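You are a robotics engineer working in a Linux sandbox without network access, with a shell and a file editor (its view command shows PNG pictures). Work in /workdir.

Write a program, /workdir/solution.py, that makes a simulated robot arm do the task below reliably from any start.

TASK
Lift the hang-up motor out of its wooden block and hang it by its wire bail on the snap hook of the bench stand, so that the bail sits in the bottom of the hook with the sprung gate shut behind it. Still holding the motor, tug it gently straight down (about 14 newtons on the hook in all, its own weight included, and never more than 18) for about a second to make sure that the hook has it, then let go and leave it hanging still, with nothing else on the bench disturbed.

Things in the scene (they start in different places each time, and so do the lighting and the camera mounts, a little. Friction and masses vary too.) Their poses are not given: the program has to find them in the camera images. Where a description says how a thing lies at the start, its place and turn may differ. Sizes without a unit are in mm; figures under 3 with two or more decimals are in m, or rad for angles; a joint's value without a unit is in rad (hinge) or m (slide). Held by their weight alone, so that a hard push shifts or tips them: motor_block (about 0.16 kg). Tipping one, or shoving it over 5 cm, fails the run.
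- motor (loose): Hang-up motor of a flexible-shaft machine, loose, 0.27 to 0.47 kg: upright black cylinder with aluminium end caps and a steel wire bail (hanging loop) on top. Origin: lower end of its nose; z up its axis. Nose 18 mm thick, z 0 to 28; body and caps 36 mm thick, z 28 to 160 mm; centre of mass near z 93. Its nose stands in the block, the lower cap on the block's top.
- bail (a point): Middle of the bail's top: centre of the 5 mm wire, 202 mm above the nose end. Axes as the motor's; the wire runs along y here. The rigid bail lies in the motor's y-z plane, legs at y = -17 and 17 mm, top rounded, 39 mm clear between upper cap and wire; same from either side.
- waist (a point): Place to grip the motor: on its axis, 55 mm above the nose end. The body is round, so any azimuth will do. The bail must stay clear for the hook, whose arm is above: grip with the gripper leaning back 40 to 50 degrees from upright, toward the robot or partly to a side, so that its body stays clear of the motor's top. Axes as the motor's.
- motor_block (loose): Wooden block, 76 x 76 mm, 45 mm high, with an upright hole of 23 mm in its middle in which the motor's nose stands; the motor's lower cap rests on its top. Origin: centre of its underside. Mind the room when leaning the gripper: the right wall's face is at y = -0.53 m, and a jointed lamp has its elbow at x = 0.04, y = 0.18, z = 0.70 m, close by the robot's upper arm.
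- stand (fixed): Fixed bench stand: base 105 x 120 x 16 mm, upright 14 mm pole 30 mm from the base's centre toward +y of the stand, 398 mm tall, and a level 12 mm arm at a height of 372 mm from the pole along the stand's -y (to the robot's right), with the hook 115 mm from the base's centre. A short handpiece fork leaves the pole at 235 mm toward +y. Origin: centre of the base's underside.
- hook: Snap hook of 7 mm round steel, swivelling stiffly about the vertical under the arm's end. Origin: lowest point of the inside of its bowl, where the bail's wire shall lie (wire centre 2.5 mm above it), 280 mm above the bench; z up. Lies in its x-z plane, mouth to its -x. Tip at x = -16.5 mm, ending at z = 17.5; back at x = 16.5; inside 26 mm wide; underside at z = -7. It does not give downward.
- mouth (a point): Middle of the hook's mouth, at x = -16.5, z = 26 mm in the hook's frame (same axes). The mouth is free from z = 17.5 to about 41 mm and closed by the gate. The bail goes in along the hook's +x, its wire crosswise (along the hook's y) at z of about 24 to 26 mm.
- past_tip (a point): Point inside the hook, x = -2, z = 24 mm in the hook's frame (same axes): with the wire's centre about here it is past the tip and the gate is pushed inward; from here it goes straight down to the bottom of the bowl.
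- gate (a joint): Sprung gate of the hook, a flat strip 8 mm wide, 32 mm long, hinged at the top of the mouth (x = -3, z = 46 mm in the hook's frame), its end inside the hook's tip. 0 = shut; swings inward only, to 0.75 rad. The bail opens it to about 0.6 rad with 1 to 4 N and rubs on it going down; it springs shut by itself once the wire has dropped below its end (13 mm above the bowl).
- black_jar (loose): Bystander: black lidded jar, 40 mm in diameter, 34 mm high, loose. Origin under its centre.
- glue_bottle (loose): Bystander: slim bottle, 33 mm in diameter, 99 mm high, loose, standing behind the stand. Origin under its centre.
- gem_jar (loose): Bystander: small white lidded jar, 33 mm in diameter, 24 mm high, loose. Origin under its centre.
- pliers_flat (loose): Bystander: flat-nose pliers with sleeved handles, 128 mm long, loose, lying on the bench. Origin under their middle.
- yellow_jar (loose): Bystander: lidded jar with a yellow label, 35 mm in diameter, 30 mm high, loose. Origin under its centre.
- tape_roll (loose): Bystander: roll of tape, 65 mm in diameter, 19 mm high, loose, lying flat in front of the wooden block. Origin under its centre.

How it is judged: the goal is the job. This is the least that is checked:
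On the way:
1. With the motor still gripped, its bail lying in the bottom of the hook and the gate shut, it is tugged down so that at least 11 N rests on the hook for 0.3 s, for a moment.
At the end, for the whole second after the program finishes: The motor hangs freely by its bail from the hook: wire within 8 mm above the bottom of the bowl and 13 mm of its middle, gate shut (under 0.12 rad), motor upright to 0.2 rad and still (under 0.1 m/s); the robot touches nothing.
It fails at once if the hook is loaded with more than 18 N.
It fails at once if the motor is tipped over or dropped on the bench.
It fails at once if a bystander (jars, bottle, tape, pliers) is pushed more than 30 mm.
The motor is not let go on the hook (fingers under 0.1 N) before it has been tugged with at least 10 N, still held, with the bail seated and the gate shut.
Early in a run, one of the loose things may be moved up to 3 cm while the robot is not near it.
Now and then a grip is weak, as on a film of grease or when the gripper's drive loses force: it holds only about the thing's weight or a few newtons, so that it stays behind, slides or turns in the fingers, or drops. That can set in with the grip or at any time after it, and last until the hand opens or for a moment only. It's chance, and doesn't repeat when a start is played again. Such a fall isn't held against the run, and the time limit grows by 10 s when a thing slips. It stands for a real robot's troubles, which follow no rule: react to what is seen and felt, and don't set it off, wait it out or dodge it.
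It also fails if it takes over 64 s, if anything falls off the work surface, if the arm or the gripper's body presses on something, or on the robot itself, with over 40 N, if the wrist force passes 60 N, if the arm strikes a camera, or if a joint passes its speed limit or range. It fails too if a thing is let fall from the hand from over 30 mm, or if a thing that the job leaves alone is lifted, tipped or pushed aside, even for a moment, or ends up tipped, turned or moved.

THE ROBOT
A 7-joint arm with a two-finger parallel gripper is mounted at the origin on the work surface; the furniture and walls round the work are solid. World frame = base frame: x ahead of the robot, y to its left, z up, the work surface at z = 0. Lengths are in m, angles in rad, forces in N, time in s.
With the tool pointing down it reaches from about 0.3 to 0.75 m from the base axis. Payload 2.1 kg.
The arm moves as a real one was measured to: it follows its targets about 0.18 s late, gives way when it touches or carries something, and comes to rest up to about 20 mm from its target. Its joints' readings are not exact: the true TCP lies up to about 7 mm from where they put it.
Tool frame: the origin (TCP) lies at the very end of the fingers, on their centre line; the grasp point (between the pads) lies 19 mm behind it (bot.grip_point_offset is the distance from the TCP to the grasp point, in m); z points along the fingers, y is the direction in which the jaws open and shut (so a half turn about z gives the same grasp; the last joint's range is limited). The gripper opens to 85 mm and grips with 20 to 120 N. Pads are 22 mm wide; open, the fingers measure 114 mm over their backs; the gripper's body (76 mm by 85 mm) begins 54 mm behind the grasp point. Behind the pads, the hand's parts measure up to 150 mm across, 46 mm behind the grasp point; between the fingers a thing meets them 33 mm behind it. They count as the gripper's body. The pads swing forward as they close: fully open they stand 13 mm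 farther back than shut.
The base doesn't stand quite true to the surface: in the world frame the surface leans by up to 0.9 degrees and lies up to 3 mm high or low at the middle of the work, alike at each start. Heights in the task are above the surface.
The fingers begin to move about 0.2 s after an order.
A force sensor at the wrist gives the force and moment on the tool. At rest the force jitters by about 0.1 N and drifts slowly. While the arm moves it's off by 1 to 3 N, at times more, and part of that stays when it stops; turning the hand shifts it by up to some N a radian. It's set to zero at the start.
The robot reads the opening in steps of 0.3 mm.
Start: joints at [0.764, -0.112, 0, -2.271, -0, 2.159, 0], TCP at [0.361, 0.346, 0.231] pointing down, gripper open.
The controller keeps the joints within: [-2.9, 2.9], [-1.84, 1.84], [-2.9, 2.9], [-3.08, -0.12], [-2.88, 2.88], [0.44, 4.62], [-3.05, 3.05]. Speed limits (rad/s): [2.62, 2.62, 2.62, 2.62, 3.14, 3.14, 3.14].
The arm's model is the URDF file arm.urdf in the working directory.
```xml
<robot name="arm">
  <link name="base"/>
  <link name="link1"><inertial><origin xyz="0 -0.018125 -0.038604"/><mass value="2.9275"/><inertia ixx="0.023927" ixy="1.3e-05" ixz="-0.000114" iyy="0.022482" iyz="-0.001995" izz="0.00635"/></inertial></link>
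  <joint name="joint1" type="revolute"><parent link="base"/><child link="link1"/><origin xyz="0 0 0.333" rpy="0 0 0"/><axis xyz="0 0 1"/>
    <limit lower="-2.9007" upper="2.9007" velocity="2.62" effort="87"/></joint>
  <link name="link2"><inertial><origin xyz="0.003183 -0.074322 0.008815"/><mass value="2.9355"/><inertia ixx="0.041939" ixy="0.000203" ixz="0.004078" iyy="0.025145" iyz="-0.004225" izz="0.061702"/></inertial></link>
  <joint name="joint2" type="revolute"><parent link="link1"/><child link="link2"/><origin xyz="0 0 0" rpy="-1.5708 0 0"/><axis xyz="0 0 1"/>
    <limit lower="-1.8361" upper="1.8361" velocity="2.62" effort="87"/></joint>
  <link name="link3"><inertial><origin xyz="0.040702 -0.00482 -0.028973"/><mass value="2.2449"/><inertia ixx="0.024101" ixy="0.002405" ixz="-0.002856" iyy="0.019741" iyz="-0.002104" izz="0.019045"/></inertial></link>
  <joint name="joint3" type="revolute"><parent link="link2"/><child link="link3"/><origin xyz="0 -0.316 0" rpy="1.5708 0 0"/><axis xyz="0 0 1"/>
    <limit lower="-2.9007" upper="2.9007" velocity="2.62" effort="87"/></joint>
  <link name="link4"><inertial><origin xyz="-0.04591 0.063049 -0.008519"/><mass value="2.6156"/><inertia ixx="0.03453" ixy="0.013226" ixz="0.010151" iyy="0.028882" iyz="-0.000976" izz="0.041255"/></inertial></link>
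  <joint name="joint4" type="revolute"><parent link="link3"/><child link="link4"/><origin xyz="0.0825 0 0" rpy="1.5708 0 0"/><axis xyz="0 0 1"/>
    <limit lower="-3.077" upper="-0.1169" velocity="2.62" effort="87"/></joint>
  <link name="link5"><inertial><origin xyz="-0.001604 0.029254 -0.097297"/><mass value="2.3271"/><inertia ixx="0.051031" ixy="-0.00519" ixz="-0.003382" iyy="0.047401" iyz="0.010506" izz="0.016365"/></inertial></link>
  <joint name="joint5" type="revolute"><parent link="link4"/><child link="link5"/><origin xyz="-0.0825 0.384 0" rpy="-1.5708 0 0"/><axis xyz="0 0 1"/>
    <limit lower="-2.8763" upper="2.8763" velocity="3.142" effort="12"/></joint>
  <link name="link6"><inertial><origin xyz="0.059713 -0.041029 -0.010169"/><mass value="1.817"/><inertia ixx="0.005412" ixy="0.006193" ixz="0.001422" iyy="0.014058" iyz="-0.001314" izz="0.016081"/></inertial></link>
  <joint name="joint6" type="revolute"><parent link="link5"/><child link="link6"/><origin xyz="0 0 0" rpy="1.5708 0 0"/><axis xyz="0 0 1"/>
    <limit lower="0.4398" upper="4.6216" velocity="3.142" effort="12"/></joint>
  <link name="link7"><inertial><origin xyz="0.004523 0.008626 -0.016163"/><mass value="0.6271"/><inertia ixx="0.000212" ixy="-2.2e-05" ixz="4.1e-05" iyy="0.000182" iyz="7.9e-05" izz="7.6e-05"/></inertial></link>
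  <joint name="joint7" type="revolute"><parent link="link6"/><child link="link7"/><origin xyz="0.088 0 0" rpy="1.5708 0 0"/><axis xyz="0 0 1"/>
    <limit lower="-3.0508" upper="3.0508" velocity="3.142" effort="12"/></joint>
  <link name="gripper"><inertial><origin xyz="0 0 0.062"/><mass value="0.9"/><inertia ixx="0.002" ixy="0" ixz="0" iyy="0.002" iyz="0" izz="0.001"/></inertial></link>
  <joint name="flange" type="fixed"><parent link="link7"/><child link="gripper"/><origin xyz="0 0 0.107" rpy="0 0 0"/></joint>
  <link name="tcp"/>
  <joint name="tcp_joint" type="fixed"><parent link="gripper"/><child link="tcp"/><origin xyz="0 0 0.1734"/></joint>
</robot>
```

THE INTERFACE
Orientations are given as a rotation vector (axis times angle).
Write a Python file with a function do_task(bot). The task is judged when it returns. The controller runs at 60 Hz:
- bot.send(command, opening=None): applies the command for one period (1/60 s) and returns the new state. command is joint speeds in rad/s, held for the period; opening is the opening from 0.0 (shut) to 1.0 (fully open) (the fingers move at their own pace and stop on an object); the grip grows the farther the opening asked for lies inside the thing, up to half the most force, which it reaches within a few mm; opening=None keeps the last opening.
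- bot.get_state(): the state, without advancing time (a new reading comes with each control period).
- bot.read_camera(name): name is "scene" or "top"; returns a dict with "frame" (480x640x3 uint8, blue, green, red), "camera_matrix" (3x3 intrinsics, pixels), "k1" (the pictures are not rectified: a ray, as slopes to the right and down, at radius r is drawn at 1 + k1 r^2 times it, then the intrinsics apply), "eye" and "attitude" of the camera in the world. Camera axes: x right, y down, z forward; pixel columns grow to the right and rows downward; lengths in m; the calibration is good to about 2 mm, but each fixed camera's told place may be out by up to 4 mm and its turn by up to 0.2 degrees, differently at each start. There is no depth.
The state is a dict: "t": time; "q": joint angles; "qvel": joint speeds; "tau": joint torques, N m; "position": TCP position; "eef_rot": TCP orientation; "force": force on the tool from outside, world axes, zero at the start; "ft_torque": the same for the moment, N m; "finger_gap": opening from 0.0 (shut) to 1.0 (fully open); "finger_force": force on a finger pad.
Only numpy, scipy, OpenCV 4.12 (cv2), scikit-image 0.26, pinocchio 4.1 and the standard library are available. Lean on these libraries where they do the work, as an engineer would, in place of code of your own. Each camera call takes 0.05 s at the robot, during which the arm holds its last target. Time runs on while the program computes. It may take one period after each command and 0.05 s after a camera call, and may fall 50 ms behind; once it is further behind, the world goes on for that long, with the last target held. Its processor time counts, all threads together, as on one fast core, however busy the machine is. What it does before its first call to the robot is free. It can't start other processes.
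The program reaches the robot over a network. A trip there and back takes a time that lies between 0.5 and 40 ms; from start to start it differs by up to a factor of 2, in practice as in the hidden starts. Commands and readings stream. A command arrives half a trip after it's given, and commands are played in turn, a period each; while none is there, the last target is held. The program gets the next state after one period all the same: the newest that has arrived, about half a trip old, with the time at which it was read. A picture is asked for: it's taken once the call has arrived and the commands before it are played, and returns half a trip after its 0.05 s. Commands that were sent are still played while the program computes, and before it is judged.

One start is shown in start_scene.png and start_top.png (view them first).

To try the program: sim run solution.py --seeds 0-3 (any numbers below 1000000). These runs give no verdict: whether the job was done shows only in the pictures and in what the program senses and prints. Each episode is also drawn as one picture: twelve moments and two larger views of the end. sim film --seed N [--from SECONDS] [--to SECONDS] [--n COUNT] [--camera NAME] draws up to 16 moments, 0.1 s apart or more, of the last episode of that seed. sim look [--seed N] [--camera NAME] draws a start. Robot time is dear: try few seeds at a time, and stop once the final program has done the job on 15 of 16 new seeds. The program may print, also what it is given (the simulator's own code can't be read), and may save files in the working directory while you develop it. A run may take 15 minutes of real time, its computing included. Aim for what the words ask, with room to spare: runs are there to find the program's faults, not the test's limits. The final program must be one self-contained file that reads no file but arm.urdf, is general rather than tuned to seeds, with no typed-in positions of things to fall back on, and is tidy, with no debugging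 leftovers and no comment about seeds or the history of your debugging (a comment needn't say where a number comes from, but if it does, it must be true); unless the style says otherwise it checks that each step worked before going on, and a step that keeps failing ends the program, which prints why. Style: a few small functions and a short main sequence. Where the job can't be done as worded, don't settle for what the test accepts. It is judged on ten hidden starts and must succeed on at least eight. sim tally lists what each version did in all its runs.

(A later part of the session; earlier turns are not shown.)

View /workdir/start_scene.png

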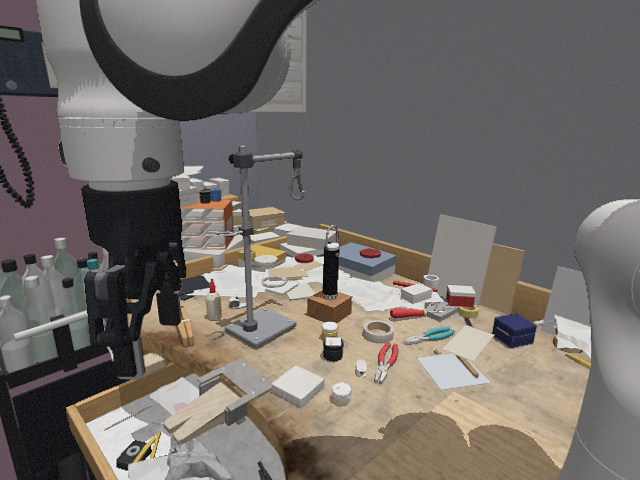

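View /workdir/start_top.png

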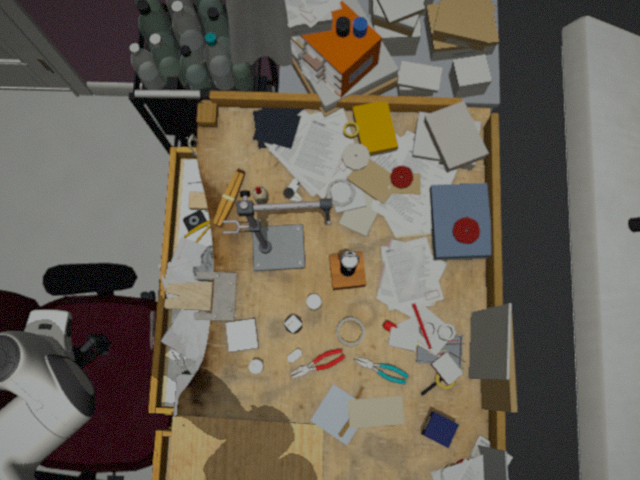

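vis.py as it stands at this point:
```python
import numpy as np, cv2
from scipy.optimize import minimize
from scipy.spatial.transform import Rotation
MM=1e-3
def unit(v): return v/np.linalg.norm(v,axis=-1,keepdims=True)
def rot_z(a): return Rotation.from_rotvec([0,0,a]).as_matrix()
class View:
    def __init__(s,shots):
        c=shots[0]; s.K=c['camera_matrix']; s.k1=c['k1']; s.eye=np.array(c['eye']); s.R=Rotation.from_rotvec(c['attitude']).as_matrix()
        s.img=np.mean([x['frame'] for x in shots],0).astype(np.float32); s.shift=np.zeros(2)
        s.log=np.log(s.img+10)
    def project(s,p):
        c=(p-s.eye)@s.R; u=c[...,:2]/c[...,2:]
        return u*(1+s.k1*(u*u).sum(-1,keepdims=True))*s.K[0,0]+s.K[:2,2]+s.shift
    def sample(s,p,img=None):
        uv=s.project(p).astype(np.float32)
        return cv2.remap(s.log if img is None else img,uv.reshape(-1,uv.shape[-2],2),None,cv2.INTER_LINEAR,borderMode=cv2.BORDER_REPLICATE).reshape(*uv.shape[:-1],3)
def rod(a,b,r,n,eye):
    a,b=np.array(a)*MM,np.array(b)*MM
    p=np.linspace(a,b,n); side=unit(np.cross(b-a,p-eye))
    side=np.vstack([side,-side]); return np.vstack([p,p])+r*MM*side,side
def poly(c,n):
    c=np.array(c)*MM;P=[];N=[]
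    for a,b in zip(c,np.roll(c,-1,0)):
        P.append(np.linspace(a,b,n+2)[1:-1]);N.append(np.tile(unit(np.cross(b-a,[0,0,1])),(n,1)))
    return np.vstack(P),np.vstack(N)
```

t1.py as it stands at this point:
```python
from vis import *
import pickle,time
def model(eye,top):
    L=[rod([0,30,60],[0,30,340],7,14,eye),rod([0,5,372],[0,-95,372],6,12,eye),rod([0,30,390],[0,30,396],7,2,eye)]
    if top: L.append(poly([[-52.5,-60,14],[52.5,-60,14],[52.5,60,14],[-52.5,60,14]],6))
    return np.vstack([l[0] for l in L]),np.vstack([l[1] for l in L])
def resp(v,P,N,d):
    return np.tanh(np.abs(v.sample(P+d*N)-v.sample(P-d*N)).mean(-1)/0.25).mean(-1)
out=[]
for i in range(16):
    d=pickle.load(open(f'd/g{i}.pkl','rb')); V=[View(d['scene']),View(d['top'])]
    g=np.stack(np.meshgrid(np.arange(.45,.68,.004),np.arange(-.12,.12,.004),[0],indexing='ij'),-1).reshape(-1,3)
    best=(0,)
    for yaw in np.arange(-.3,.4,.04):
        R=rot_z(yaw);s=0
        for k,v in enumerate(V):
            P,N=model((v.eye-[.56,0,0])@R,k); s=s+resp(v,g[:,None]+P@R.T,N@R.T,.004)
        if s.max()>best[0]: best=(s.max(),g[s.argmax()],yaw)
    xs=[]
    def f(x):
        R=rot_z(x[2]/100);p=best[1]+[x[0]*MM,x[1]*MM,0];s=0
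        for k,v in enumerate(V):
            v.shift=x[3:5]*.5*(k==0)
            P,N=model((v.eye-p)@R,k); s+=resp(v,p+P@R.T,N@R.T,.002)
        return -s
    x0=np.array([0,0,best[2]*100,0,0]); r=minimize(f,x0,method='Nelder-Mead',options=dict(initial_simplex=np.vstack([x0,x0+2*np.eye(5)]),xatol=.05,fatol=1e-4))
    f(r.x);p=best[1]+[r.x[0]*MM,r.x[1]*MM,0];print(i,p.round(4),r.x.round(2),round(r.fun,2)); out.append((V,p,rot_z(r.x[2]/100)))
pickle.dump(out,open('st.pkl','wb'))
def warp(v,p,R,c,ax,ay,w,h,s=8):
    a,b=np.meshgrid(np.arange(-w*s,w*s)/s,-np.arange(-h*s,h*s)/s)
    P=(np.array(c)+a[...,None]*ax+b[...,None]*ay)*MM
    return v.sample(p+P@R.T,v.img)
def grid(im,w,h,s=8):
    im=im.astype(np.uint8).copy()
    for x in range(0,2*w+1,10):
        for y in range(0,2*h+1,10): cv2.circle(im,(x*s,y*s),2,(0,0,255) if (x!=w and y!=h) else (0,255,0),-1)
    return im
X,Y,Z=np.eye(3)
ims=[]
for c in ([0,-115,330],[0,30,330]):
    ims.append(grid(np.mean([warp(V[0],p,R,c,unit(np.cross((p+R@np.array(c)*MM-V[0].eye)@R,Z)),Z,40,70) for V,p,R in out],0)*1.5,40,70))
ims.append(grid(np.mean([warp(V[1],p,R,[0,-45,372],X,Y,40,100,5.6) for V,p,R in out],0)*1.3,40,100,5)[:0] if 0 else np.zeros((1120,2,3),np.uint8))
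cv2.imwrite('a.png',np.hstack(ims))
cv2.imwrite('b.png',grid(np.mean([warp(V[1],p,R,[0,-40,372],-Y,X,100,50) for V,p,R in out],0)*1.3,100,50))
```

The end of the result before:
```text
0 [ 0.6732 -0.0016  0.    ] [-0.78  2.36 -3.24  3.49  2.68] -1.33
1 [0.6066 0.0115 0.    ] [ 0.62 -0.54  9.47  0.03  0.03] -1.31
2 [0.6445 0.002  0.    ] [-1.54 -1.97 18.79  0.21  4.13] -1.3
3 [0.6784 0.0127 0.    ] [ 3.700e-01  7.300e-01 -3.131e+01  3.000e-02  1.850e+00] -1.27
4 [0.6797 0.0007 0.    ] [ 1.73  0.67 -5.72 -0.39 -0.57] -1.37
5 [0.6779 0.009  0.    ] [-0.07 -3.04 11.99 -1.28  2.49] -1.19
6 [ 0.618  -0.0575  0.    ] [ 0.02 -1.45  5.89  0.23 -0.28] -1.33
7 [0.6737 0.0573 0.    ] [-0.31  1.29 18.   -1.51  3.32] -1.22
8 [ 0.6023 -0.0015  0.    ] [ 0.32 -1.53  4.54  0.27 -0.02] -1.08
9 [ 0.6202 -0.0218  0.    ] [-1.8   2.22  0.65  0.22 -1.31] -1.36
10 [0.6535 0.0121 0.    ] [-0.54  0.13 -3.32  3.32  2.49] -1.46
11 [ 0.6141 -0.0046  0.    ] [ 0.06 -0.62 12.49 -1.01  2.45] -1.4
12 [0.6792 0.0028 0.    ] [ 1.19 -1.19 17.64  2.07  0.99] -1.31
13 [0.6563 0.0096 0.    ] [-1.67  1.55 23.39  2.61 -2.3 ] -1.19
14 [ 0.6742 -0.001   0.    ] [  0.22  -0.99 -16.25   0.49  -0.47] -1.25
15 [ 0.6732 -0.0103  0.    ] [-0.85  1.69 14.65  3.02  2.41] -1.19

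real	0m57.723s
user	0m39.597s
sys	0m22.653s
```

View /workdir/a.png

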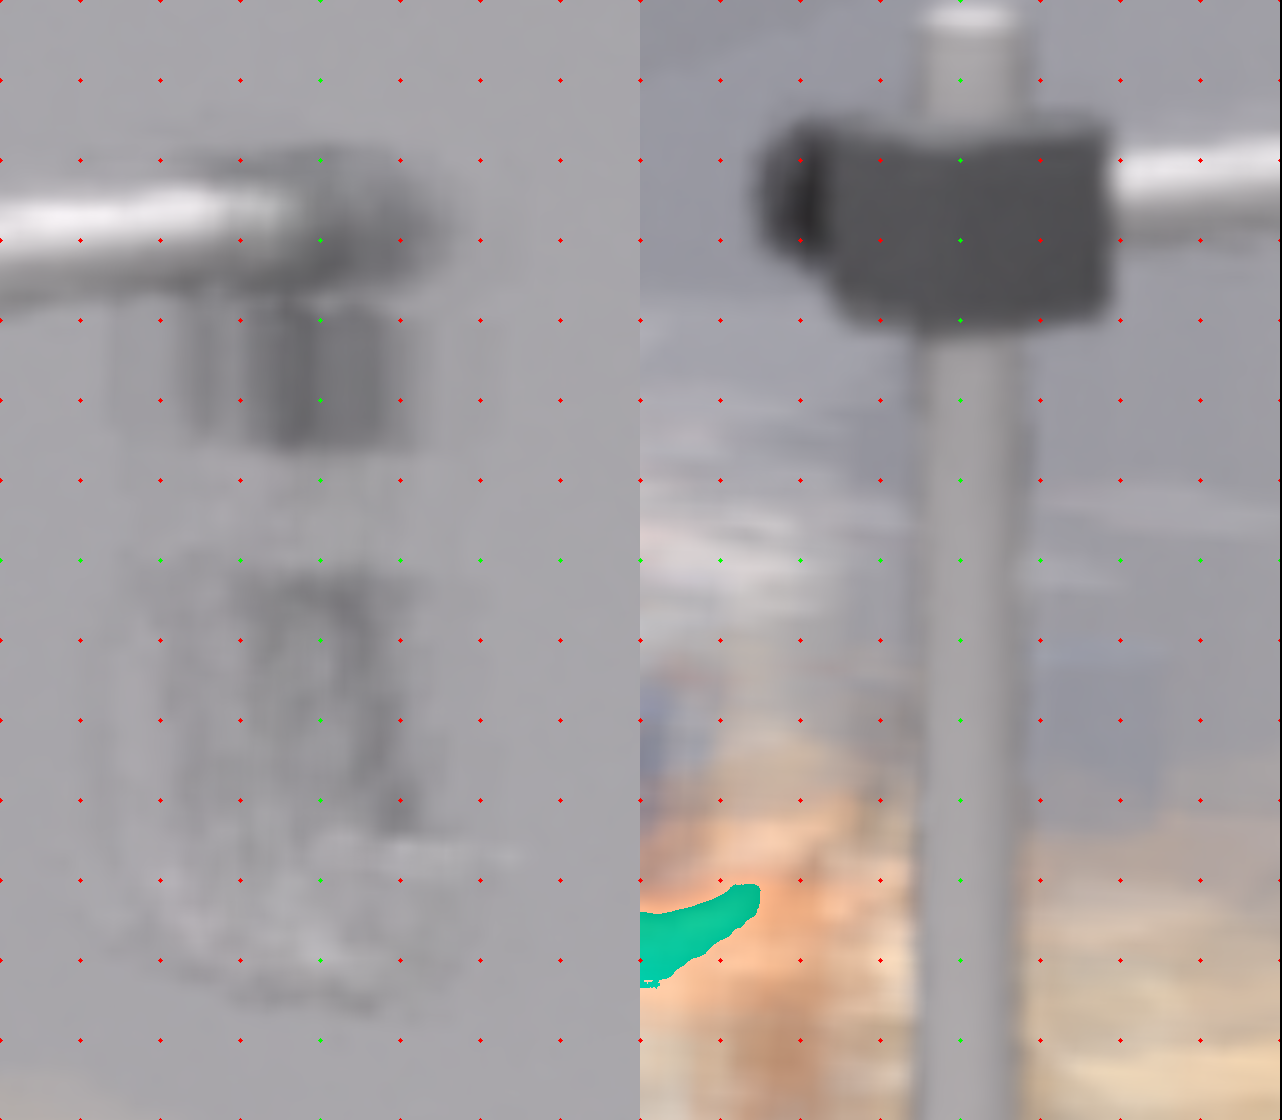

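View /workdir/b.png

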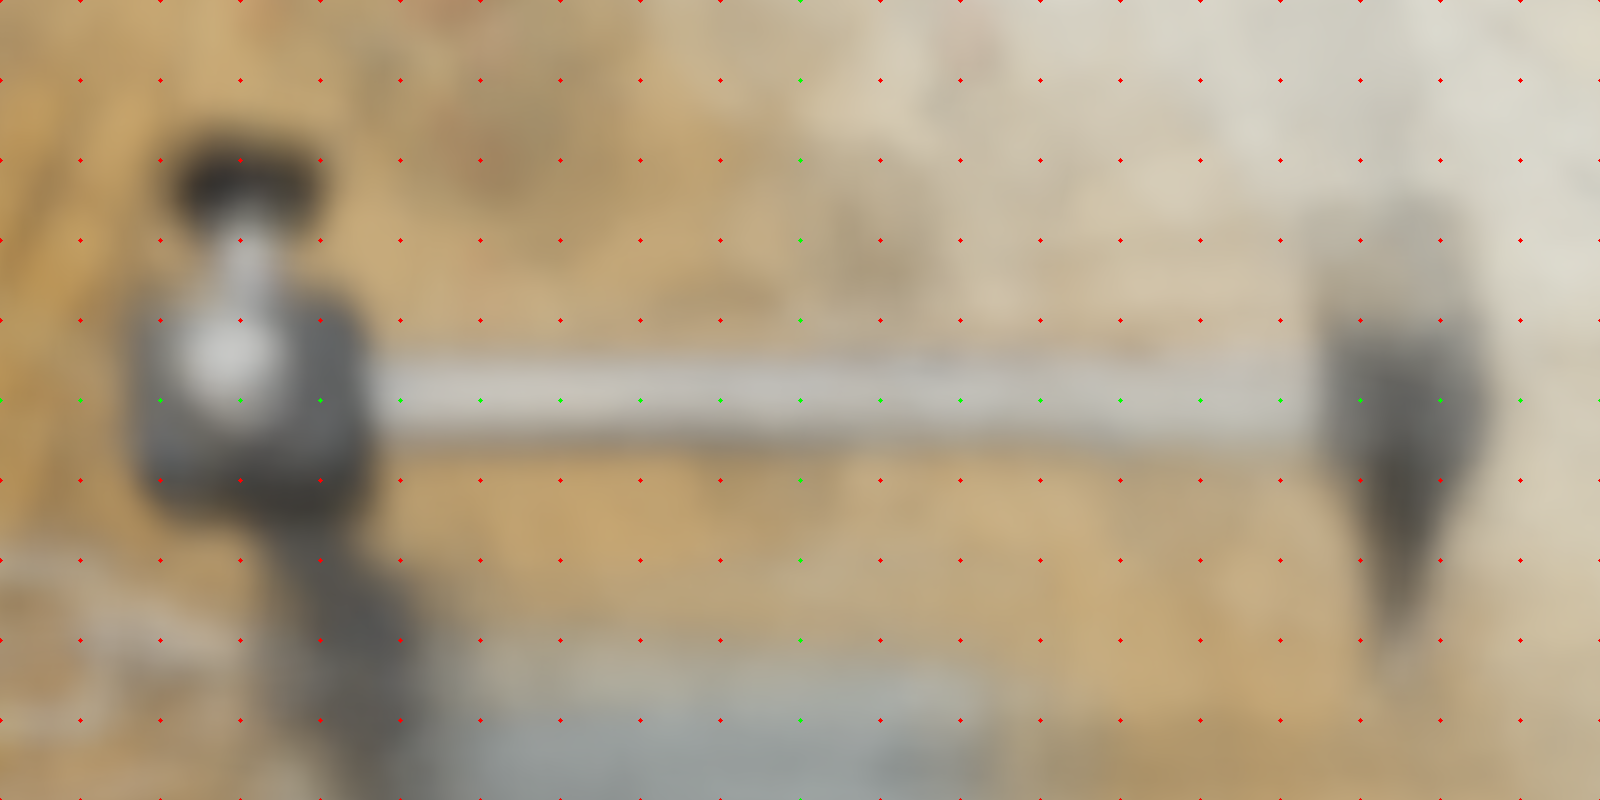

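```bash
cd /workdir; cat > vis.py <<'E'
import numpy as np, cv2
from scipy.ndimage import maximum_filter, shift as shift_map
from scipy.optimize import minimize
from scipy.spatial.transform import Rotation
MM=1e-3
X,Y,Z=np.eye(3)
DARK,LIGHT,ANY,WIRE=range(4)
def unit(v): return v/np.sqrt((v*v).sum(-1,keepdims=True))
def rot(v): return cv2.Rodrigues(np.asarray(v,float))[0]
class View:
    def __init__(s,shots,shift=(0,0)):
        c=shots[0]; s.K=c['camera_matrix']; s.k1=c['k1']; s.eye=np.array(c['eye']); s.R=rot(c['attitude'])
        s.img=np.mean([x['frame'] for x in shots],0,dtype=np.float32); s.shift=np.array(shift,float)
    def project(s,p):
        c=(p-s.eye)@s.R; u=c[...,:2]/c[...,2:]
        return u*(1+s.k1*(u*u).sum(-1,keepdims=True))*s.K[0,0]+s.K[:2,2]+s.shift
    def sample(s,p):
        uv=s.project(p).astype(np.float32)
        return cv2.remap(s.img,uv.reshape(-1,uv.shape[-2],2),None,cv2.INTER_LINEAR,borderMode=cv2.BORDER_REPLICATE).reshape(*uv.shape[:-1],3)
def sides(kind,a,b,r,n,eye):
    p=np.linspace(a,b,n); out=unit(np.cross(np.subtract(b,a),p-eye)); out=np.vstack([out,-out])
    return kind,np.vstack([p,p])+r*out,out
def rim(kind,z,r,angles,eye):
    a=np.arctan2(eye[1],eye[0])+np.radians(angles)
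    rad=np.c_[np.cos(a),np.sin(a),0*a]; p=r*rad+z*Z
    return kind,p,unit(np.cross(np.cross(Z,rad),eye-p))
def warp(v,p,R,c,ax,ay,w,h,s=8):
    a,b=np.meshgrid(np.arange(-w*s,w*s)/s,-np.arange(-h*s,h*s)/s)
    P=(np.array(c)+a[...,None]*ax+b[...,None]*ay)*MM
    return v.sample(p+P@R.T)
def grid(im,w,h,s=8):
    im=np.clip(im,0,255).astype(np.uint8).copy()
    for x in range(0,2*w+1,10):
        for y in range(0,2*h+1,10): cv2.circle(im,(x*s,y*s),2,(0,0,255) if (x!=w and y!=h) else (0,255,0),-1)
    return im
def score(v,feats,p,R,d):
    tot=0
    for kind,P,N in feats:
        c=v.sample(p+((P+d*N)*MM)@R.T)-v.sample(p+((P-d*N)*MM)@R.T)
        c={DARK:c.mean(-1),LIGHT:-c.mean(-1),ANY:np.abs(c).mean(-1)}[kind]
        tot=tot+np.arcsinh(c/10).sum(-1)
    return tot
def nm(f,x0,step):
    x0=np.array(x0,float)
    return minimize(f,x0,method='Nelder-Mead',options=dict(initial_simplex=np.vstack([x0,x0+np.diag(step)]),xatol=.05,fatol=.05))
E
cat > t1.py <<'E'
from vis import *
import pickle,time
def pole(e): return [sides(DARK,[0,0,364],[0,0,380],17,4,e),sides(DARK,[0,0,230],[0,0,240],12,2,e),sides(ANY,[0,0,60],[0,0,340],7,6,e)]
def end(e): return [sides(DARK,[0,0,347],[0,0,360],7,3,e),sides(DARK,[0,8,372],[0,-8,372],9,3,e)]
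def stand(e): return [sides(DARK,[0,0,347],[0,0,360],7,6,e),sides(DARK,[0,8,372],[0,-8,372],9,6,e),sides(ANY,[0,15,372],[0,120,372],6,16,e),sides(ANY,[0,145,260],[0,145,340],7,8,e),sides(DARK,[-6,0,372],[6,0,372],10.5,4,e)][:5 if e[2]>1000 else 4]
def motor(e):
    if e[2]>1000: return [rim(LIGHT,157,18,np.arange(-90,91,15),e),rim(ANY,157,18,np.arange(105,256,15),e),rim(DARK,38,18,np.arange(-80,81,20),e)]
    return [sides(DARK,[0,0,45],[0,0,145],18,16,e),rim(LIGHT,150,18,np.arange(-50,51,20),e),rim(DARK,38,18,np.arange(-50,51,20),e)]
g=np.stack(np.meshgrid(np.arange(.35,.85,.004),np.arange(-.45,.25,.004),[0],indexing='ij'),-1).reshape(125,-1,1,3)
def smap(V,model,z=0):
    return sum(maximum_filter(score(v,model((v.eye-[.6,-.1,z])/MM),g+z*Z,np.eye(3),4),3) for v in V)
S=[];M=[]
for i in range(16):
    d=pickle.load(open(f'd/g{i}.pkl','rb')); V=[View(d['scene']),View(d['top'])];t=time.time()
    A,B=smap(V,pole),smap(V,end)
    yaws=np.arange(-.7,.7,.025)
    T=np.array([B+shift_map(A,-rot(y*Z)[:2,1]*145/4,order=0) for y in yaws]);k,a,b=np.unravel_index(T.argmax(),T.shape)
    p0=g[a,b,0]
    def f(x,dd):
        R=rot(x[2]/100*Z);p=p0+[x[0]*MM,x[1]*MM,0];V[0].shift=x[3:5]*.5
        return -sum(score(v,stand((v.eye-p)@R/MM),p,R,dd) for v in V)
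    x=[0,0,yaws[k]*100,0,0]
    for dd in (4,1.5): r=nm(lambda x:f(x,dd),x,[dd]*5);x=r.x
    f(x,1);p=p0+[x[0]*MM,x[1]*MM,0];print(i,p.round(4),x.round(1),round(r.fun),end='   '); S.append((V,p,rot(x[2]/100*Z)))
    V=[View(d['scene']),View(d['top'])]
    T=smap(V,motor,.017);a,b=np.unravel_index(T.argmax(),T.shape);p0=g[a,b,0]+.017*Z
    def f(x,dd):
        p=p0+[x[0]*MM,x[1]*MM,0];V[0].shift=x[2:4]*.5
        return -sum(score(v,motor((v.eye-p)/MM),p,np.eye(3),dd) for v in V)
    x=[0,0,0,0]
    for dd in (4,1.5): r=nm(lambda x:f(x,dd),x,[dd]*4);x=r.x
    f(x,1);p=p0+[x[0]*MM,x[1]*MM,0];print(p.round(4),x.round(1),round(r.fun),round(time.time()-t,1)); M.append((V,p,np.eye(3)))
pickle.dump((S,M),open('st.pkl','wb'))
def face(V,p,R,c,w,h,s=8):
    ray=unit((p+R@np.array(c)*MM-V[0].eye)@R);ax=unit(np.cross(ray,Z));return warp(V[0],p,R,c,ax,Z,w,h,s)
a=grid(np.mean([face(*s,[0,0,330],30,70) for s in S],0)*1.5,30,70)
W=[face(*s,[0,0,330],30,70) for s in S]
a2=grid(np.mean([np.abs(w-w[:,-20:].mean(1,keepdims=True)) for w in W],0)*6,30,70)
b=grid(np.mean([face(*s,[0,0,160],30,70) for s in M],0)*1.3,30,70)
c=grid(np.mean([face(*s,[0,0,40],30,70) for s in M],0)*1.3,30,70)
cv2.imwrite('a.png',np.hstack([a,a2,b,c]))
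T=[grid(warp(V[1],p,R,[0,0,160],-Y,X,30,30,5)*1.2,30,30,5) for V,p,R in M]
T2=[grid(warp(V[1],p,R,[0,0,310],-Y,X,30,30,5)*1.2,30,30,5) for V,p,R in S]
cv2.imwrite('b.png',np.vstack([np.hstack(T[i:i+6]) for i in (0,6)]+[np.hstack(T2[i:i+6]) for i in (0,6)]))
E
time python t1.py
```

View /workdir/a.png

View /workdir/b.png

```text
0 [ 0.6654 -0.116   0.    ] [ 7.4  2.  -8.1  4.9  2.5] -224   [ 0.5877 -0.1504  0.017 ] [5.7 3.6 4.3 2. ] -175 3.7
1 [ 0.6171 -0.1051  0.    ] [ 3.1 -3.1 12.  -3.5 -0.6] -211   [ 0.5702 -0.2717  0.017 ] [-3.8  2.3 -3.9 -0.3] -164 1.8
2 [ 0.6594 -0.1138  0.    ] [ 5.4 -3.8 12.7 -0.5  3.8] -214   [ 0.5771 -0.2054  0.017 ] [ 3.1 -3.4 -0.7  1.3] -165 1.9
3 [ 0.6844 -0.1034  0.    ] [ 2.4 -1.4 -5.6  1.1  6. ] -268   [ 0.5553 -0.2079  0.017 ] [ 5.3 -5.9  1.2  5.9] -181 2.6
4 [ 0.6803 -0.1169  0.    ] [ 6.3 -2.9  2.1 -5.   0.4] -247   [ 0.5904 -0.2089  0.017 ] [ 0.4  1.1 -2.4 -1.4] -169 2.2
5 [ 0.704  -0.1026  0.    ] [-2.  -0.6 22.3 -3.4 -1.3] -250   [ 0.6433 -0.2672  0.017 ] [ 1.3  2.8 -0.9 -0.6] -157 2.1
6 [ 0.6262 -0.1718  0.    ] [ 4.2 -1.8  9.9 -2.5 -0.5] -227   [ 0.5729 -0.2094  0.017 ] [-1.1  4.6 -1.9 -2.1] -166 2.3
7 [ 0.6875 -0.064   0.    ] [ 5.5 -2.   2.8  1.6  3.2] -235   [ 0.5906 -0.2315  0.017 ] [ 4.6 -1.5  2.2  2.6] -146 2.0
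8 [ 0.6089 -0.1173  0.    ] [ 6.9  0.7  5.5 -0.1  0. ] -193   [ 0.5573 -0.2176  0.017 ] [ 3.3  0.4  1.1 -0.4] -160 2.0
9 [ 0.6198 -0.139   0.    ] [-2.2 -1.   1.9 -3.2 -1.6] -242   [ 0.5494 -0.1964  0.017 ] [-4.6  1.6 -3.8 -2.2] -176 1.8
10 [ 0.6481 -0.1026  0.    ] [ 6.1 -0.6 -5.1  4.8  1.7] -244   [ 0.6114 -0.155   0.017 ] [ 5.4 -1.   3.6  2.4] -174 2.1
11 [ 0.6263 -0.1202  0.    ] [ 4.3 -2.2 11.9 -2.3  1. ] -246   [ 0.5662 -0.2131  0.017 ] [ 4.2  0.9 -1.6  0.2] -170 1.4
12 [ 0.6913 -0.1112  0.    ] [ 5.3 -1.2 10.2  1.4  0.3] -220   [ 0.6418 -0.2599  0.017 ] [-0.2  2.1  2.1 -0.9] -166 1.9
13 [ 0.6801 -0.1025  0.    ] [ 6.1 -0.5 21.7  2.6  2.8] -183   [ 0.5866 -0.1432  0.017 ] [ 0.6  2.8  3.2 -0.1] -187 1.7
14 [ 0.6707 -0.1154  0.    ] [ 4.7 -1.4 -7.4  2.5  0.4] -236   [ 0.5999 -0.2629  0.017 ] [ 1.9  3.1 -0.2 -1. ] -142 2.2
15 [ 0.6986 -0.1213  0.    ] [ 0.6 -3.3 26.3  1.6  2.3] -233   [ 0.574  -0.2288  0.017 ] [4.  1.2 4.  2.1] -161 2.1

real	0m48.912s
user	0m36.965s
sys	0m13.730s
```

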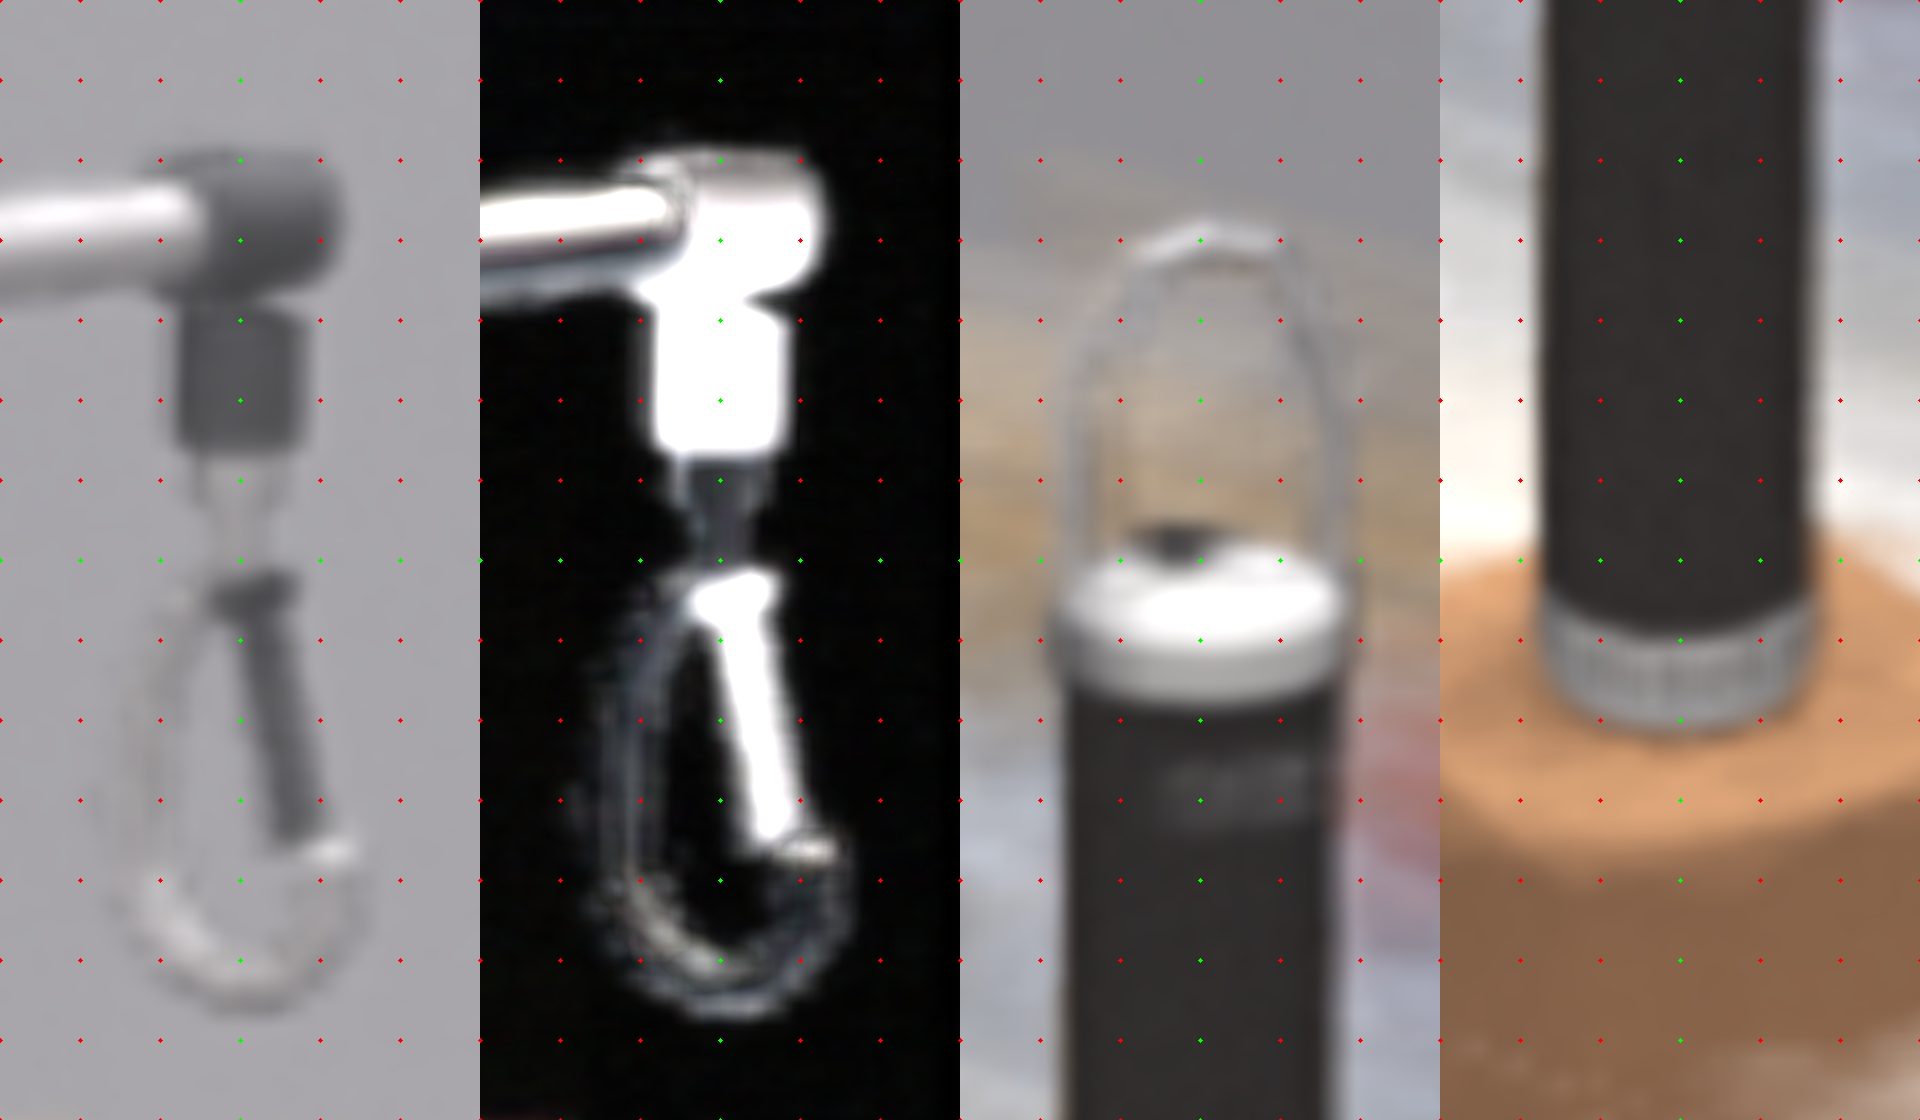

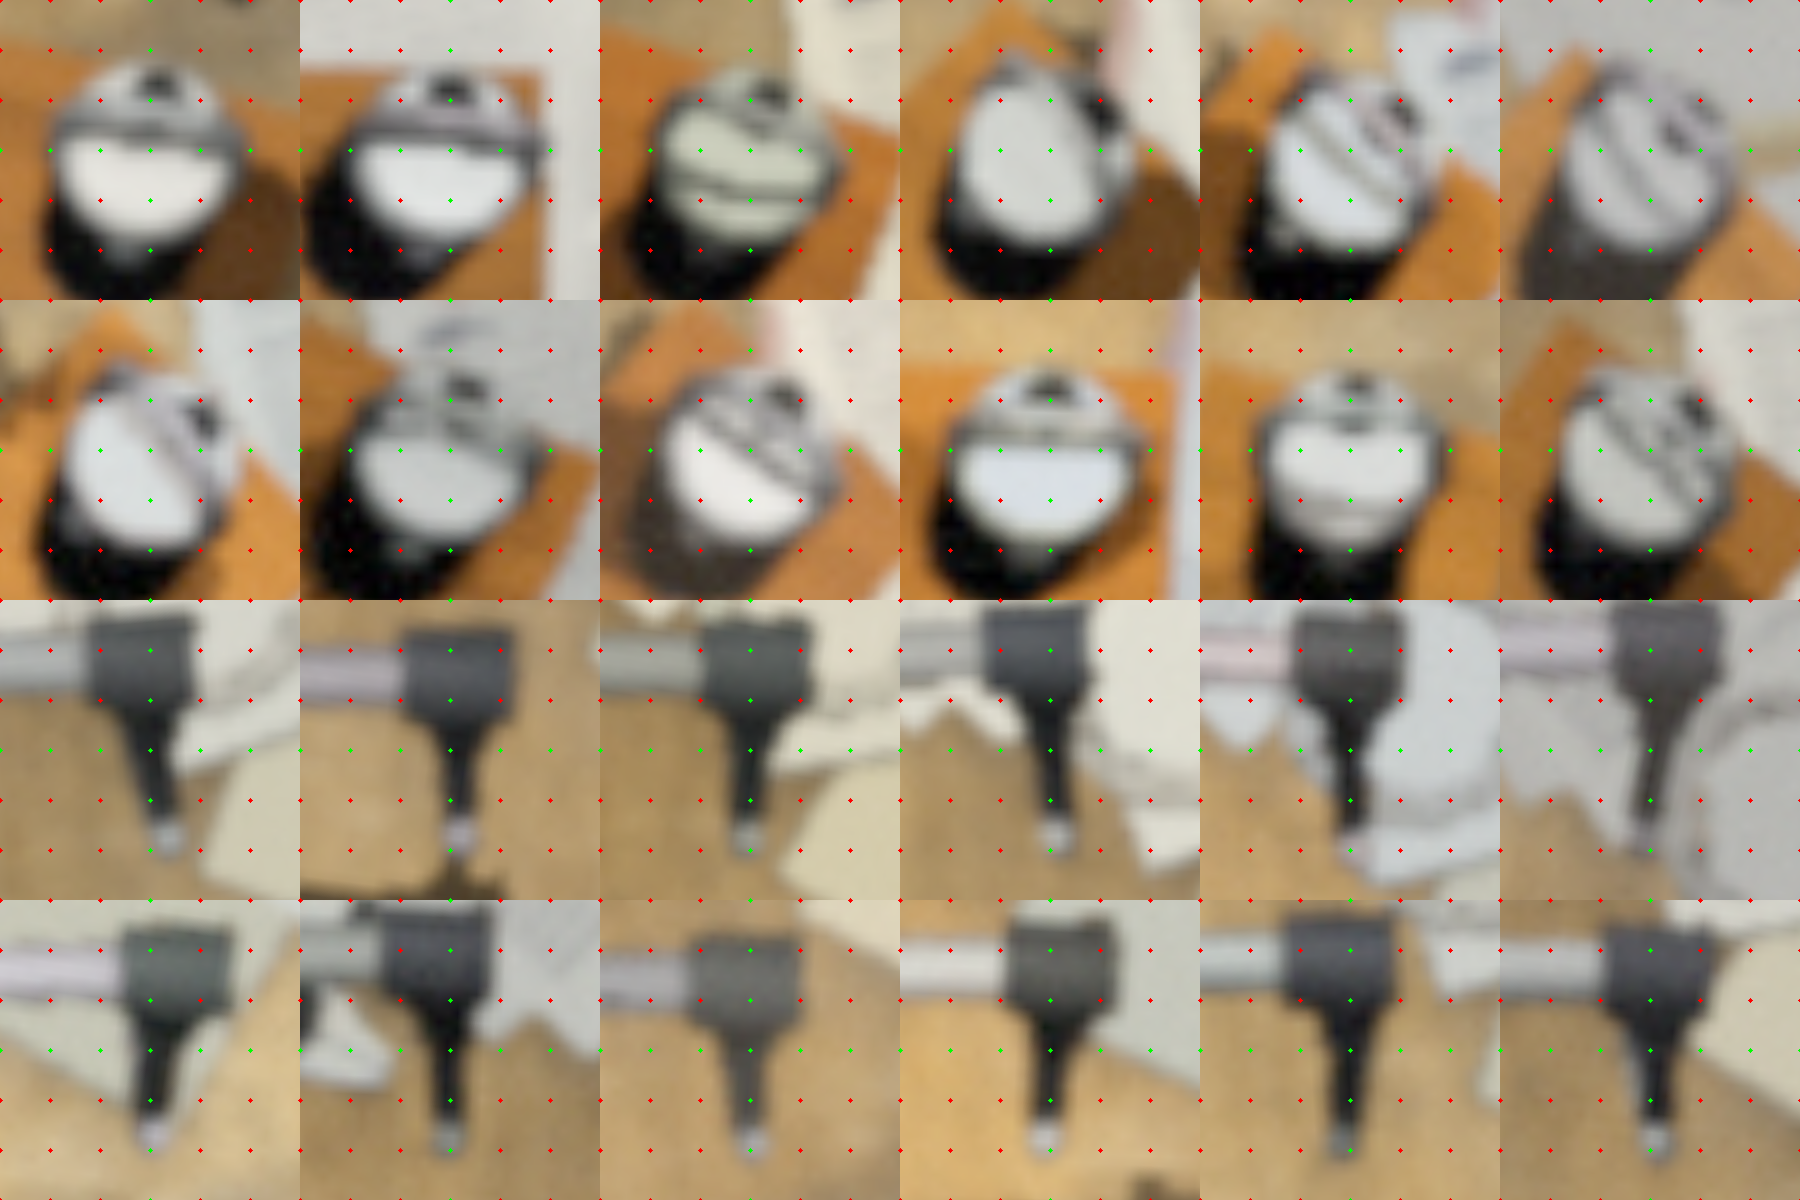

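```bash
cd /workdir; cat > ik.py <<'E'
import numpy as np, pinocchio as pin
m=pin.buildModelFromUrdf('arm.urdf');d=m.createData();f=m.getFrameId('tcp')
def tool(az,lean=np.radians(48)):
    z=np.array([np.sin(lean)*np.cos(az),np.sin(lean)*np.sin(az),-np.cos(lean)]);y=np.array([np.sin(az),-np.cos(az),0]);return np.c_[np.cross(y,z),y,z]
def ik(q,p,R):
    for i in range(400):
        J=pin.computeFrameJacobian(m,d,q,f,pin.LOCAL_WORLD_ALIGNED);pin.framesForwardKinematics(m,d,q);T=d.oMf[f]
        e=np.r_[p-T.translation,pin.log3(R@T.rotation.T)];Ji=J.T@np.linalg.inv(J@J.T+1e-5*np.eye(6))
        n=-np.array([0,0,1,0,.5,0,0])*q
        dq=Ji@e*.2+(np.eye(7)-Ji@J)@n*.1;q=q+dq
    return q,np.linalg.svd(J)[1][-1],d.oMi[4].translation.copy(),d.oMi[6].translation.copy()
q0=np.array([-.3,0,0,-2.4,0,3,0])
np.set_printoptions(precision=2,suppress=True)
for p,azs in (([.48,-.17,.15],(-20,)),([.55,-.2,.07],(-55,-40,-20,0,30)),([.64,-.27,.07],(-40,0)),([.55,-.12,.16],(-25,0,30,60)),([.7,-.1,.14],(-25,0,30,60))):
    for a in azs: print(p,a,*ik(q0,np.array(p),tool(np.radians(a))))
E
python ik.py
```

```text
[0.48, -0.17, 0.15] -20 [-0.33  0.08 -0.   -2.92  0.02  3.84 -0.  ] 0.13196321863168176 [ 0.1  -0.03  0.64] [ 0.23 -0.08  0.27]
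[0.55, -0.2, 0.07] -55 [-0.18  0.3  -0.06 -2.35 -1.91  2.6   2.51] 0.16337600134529134 [ 0.17 -0.04  0.61] [ 0.42 -0.1   0.31]
[0.55, -0.2, 0.07] -40 [-0.42  0.29  0.11 -2.36 -2.35  2.71  2.64] 0.15120816212920388 [ 0.16 -0.06  0.61] [ 0.4  -0.13  0.31]
[0.55, -0.2, 0.07] -20 [-0.35  0.49 -0.   -2.62  0.    3.94  0.  ] 0.18672968188570704 [ 0.21 -0.08  0.57] [ 0.3  -0.11  0.19]
[0.55, -0.2, 0.07] 0 [-0.28  0.29 -0.11 -2.36  2.35  2.71 -2.64] 0.15120116053857582 [ 0.16 -0.05  0.61] [ 0.39 -0.16  0.31]
[0.55, -0.2, 0.07] 30 [-0.7   0.35  0.15 -2.29  1.52  2.47 -2.42] 0.1927244837970441 [ 0.15 -0.11  0.6 ] [ 0.38 -0.23  0.31]
[0.64, -0.27, 0.07] -40 [ 0.03  0.67 -0.25 -2.2   0.59  3.65 -0.05] 0.13003423511800963 [ 0.26 -0.01  0.53] [ 0.44 -0.1   0.19]
[0.64, -0.27, 0.07] 0 [-1.07  0.73  0.47 -2.16 -0.72  3.55 -0.05] 0.1145698477554142 [ 0.16 -0.22  0.52] [ 0.37 -0.27  0.19]
[0.55, -0.12, 0.16] -25 [-0.28  0.02  0.03 -2.44 -2.39  2.94  2.52] 0.0948896814563071 [ 0.09 -0.02  0.65] [ 0.38 -0.1   0.4 ]
[0.55, -0.12, 0.16] 0 [-0.15  0.02 -0.03 -2.44  2.4   2.94 -2.53] 0.09425910317607804 [ 0.09 -0.02  0.65] [ 0.39 -0.07  0.4 ]
[0.55, -0.12, 0.16] 30 [-0.4   0.05  0.02 -2.46  1.52  2.52 -2.21] 0.1727607889106797 [ 0.09 -0.04  0.64] [ 0.36 -0.15  0.39]
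[0.55, -0.12, 0.16] 60 [-0.61  0.23  0.09 -2.19  1.02  2.11 -2.26] 0.21131572227494647 [ 0.13 -0.08  0.62] [ 0.41 -0.23  0.39]
[0.7, -0.1, 0.14] -25 [ 0.5   0.54 -0.48 -2.21  0.62  3.48 -0.06] 0.10176670200029805 [0.22 0.07 0.57] [0.46 0.02 0.26]
[0.7, -0.1, 0.14] 0 [-0.41  0.47  0.17 -2.26 -0.34  3.56  0.08] 0.12203181090763056 [ 0.2  -0.07  0.58] [ 0.43 -0.11  0.26]
[0.7, -0.1, 0.14] 30 [-0.45  0.42  0.23 -2.01  1.42  2.67 -2.03] 0.1548292674766533 [ 0.19 -0.07  0.59] [ 0.5  -0.12  0.36]
[0.7, -0.1, 0.14] 60 [-0.59  0.6   0.26 -1.72  0.9   2.21 -2.03] 0.16502419911452781 [ 0.21 -0.12  0.55] [ 0.54 -0.22  0.36]
```

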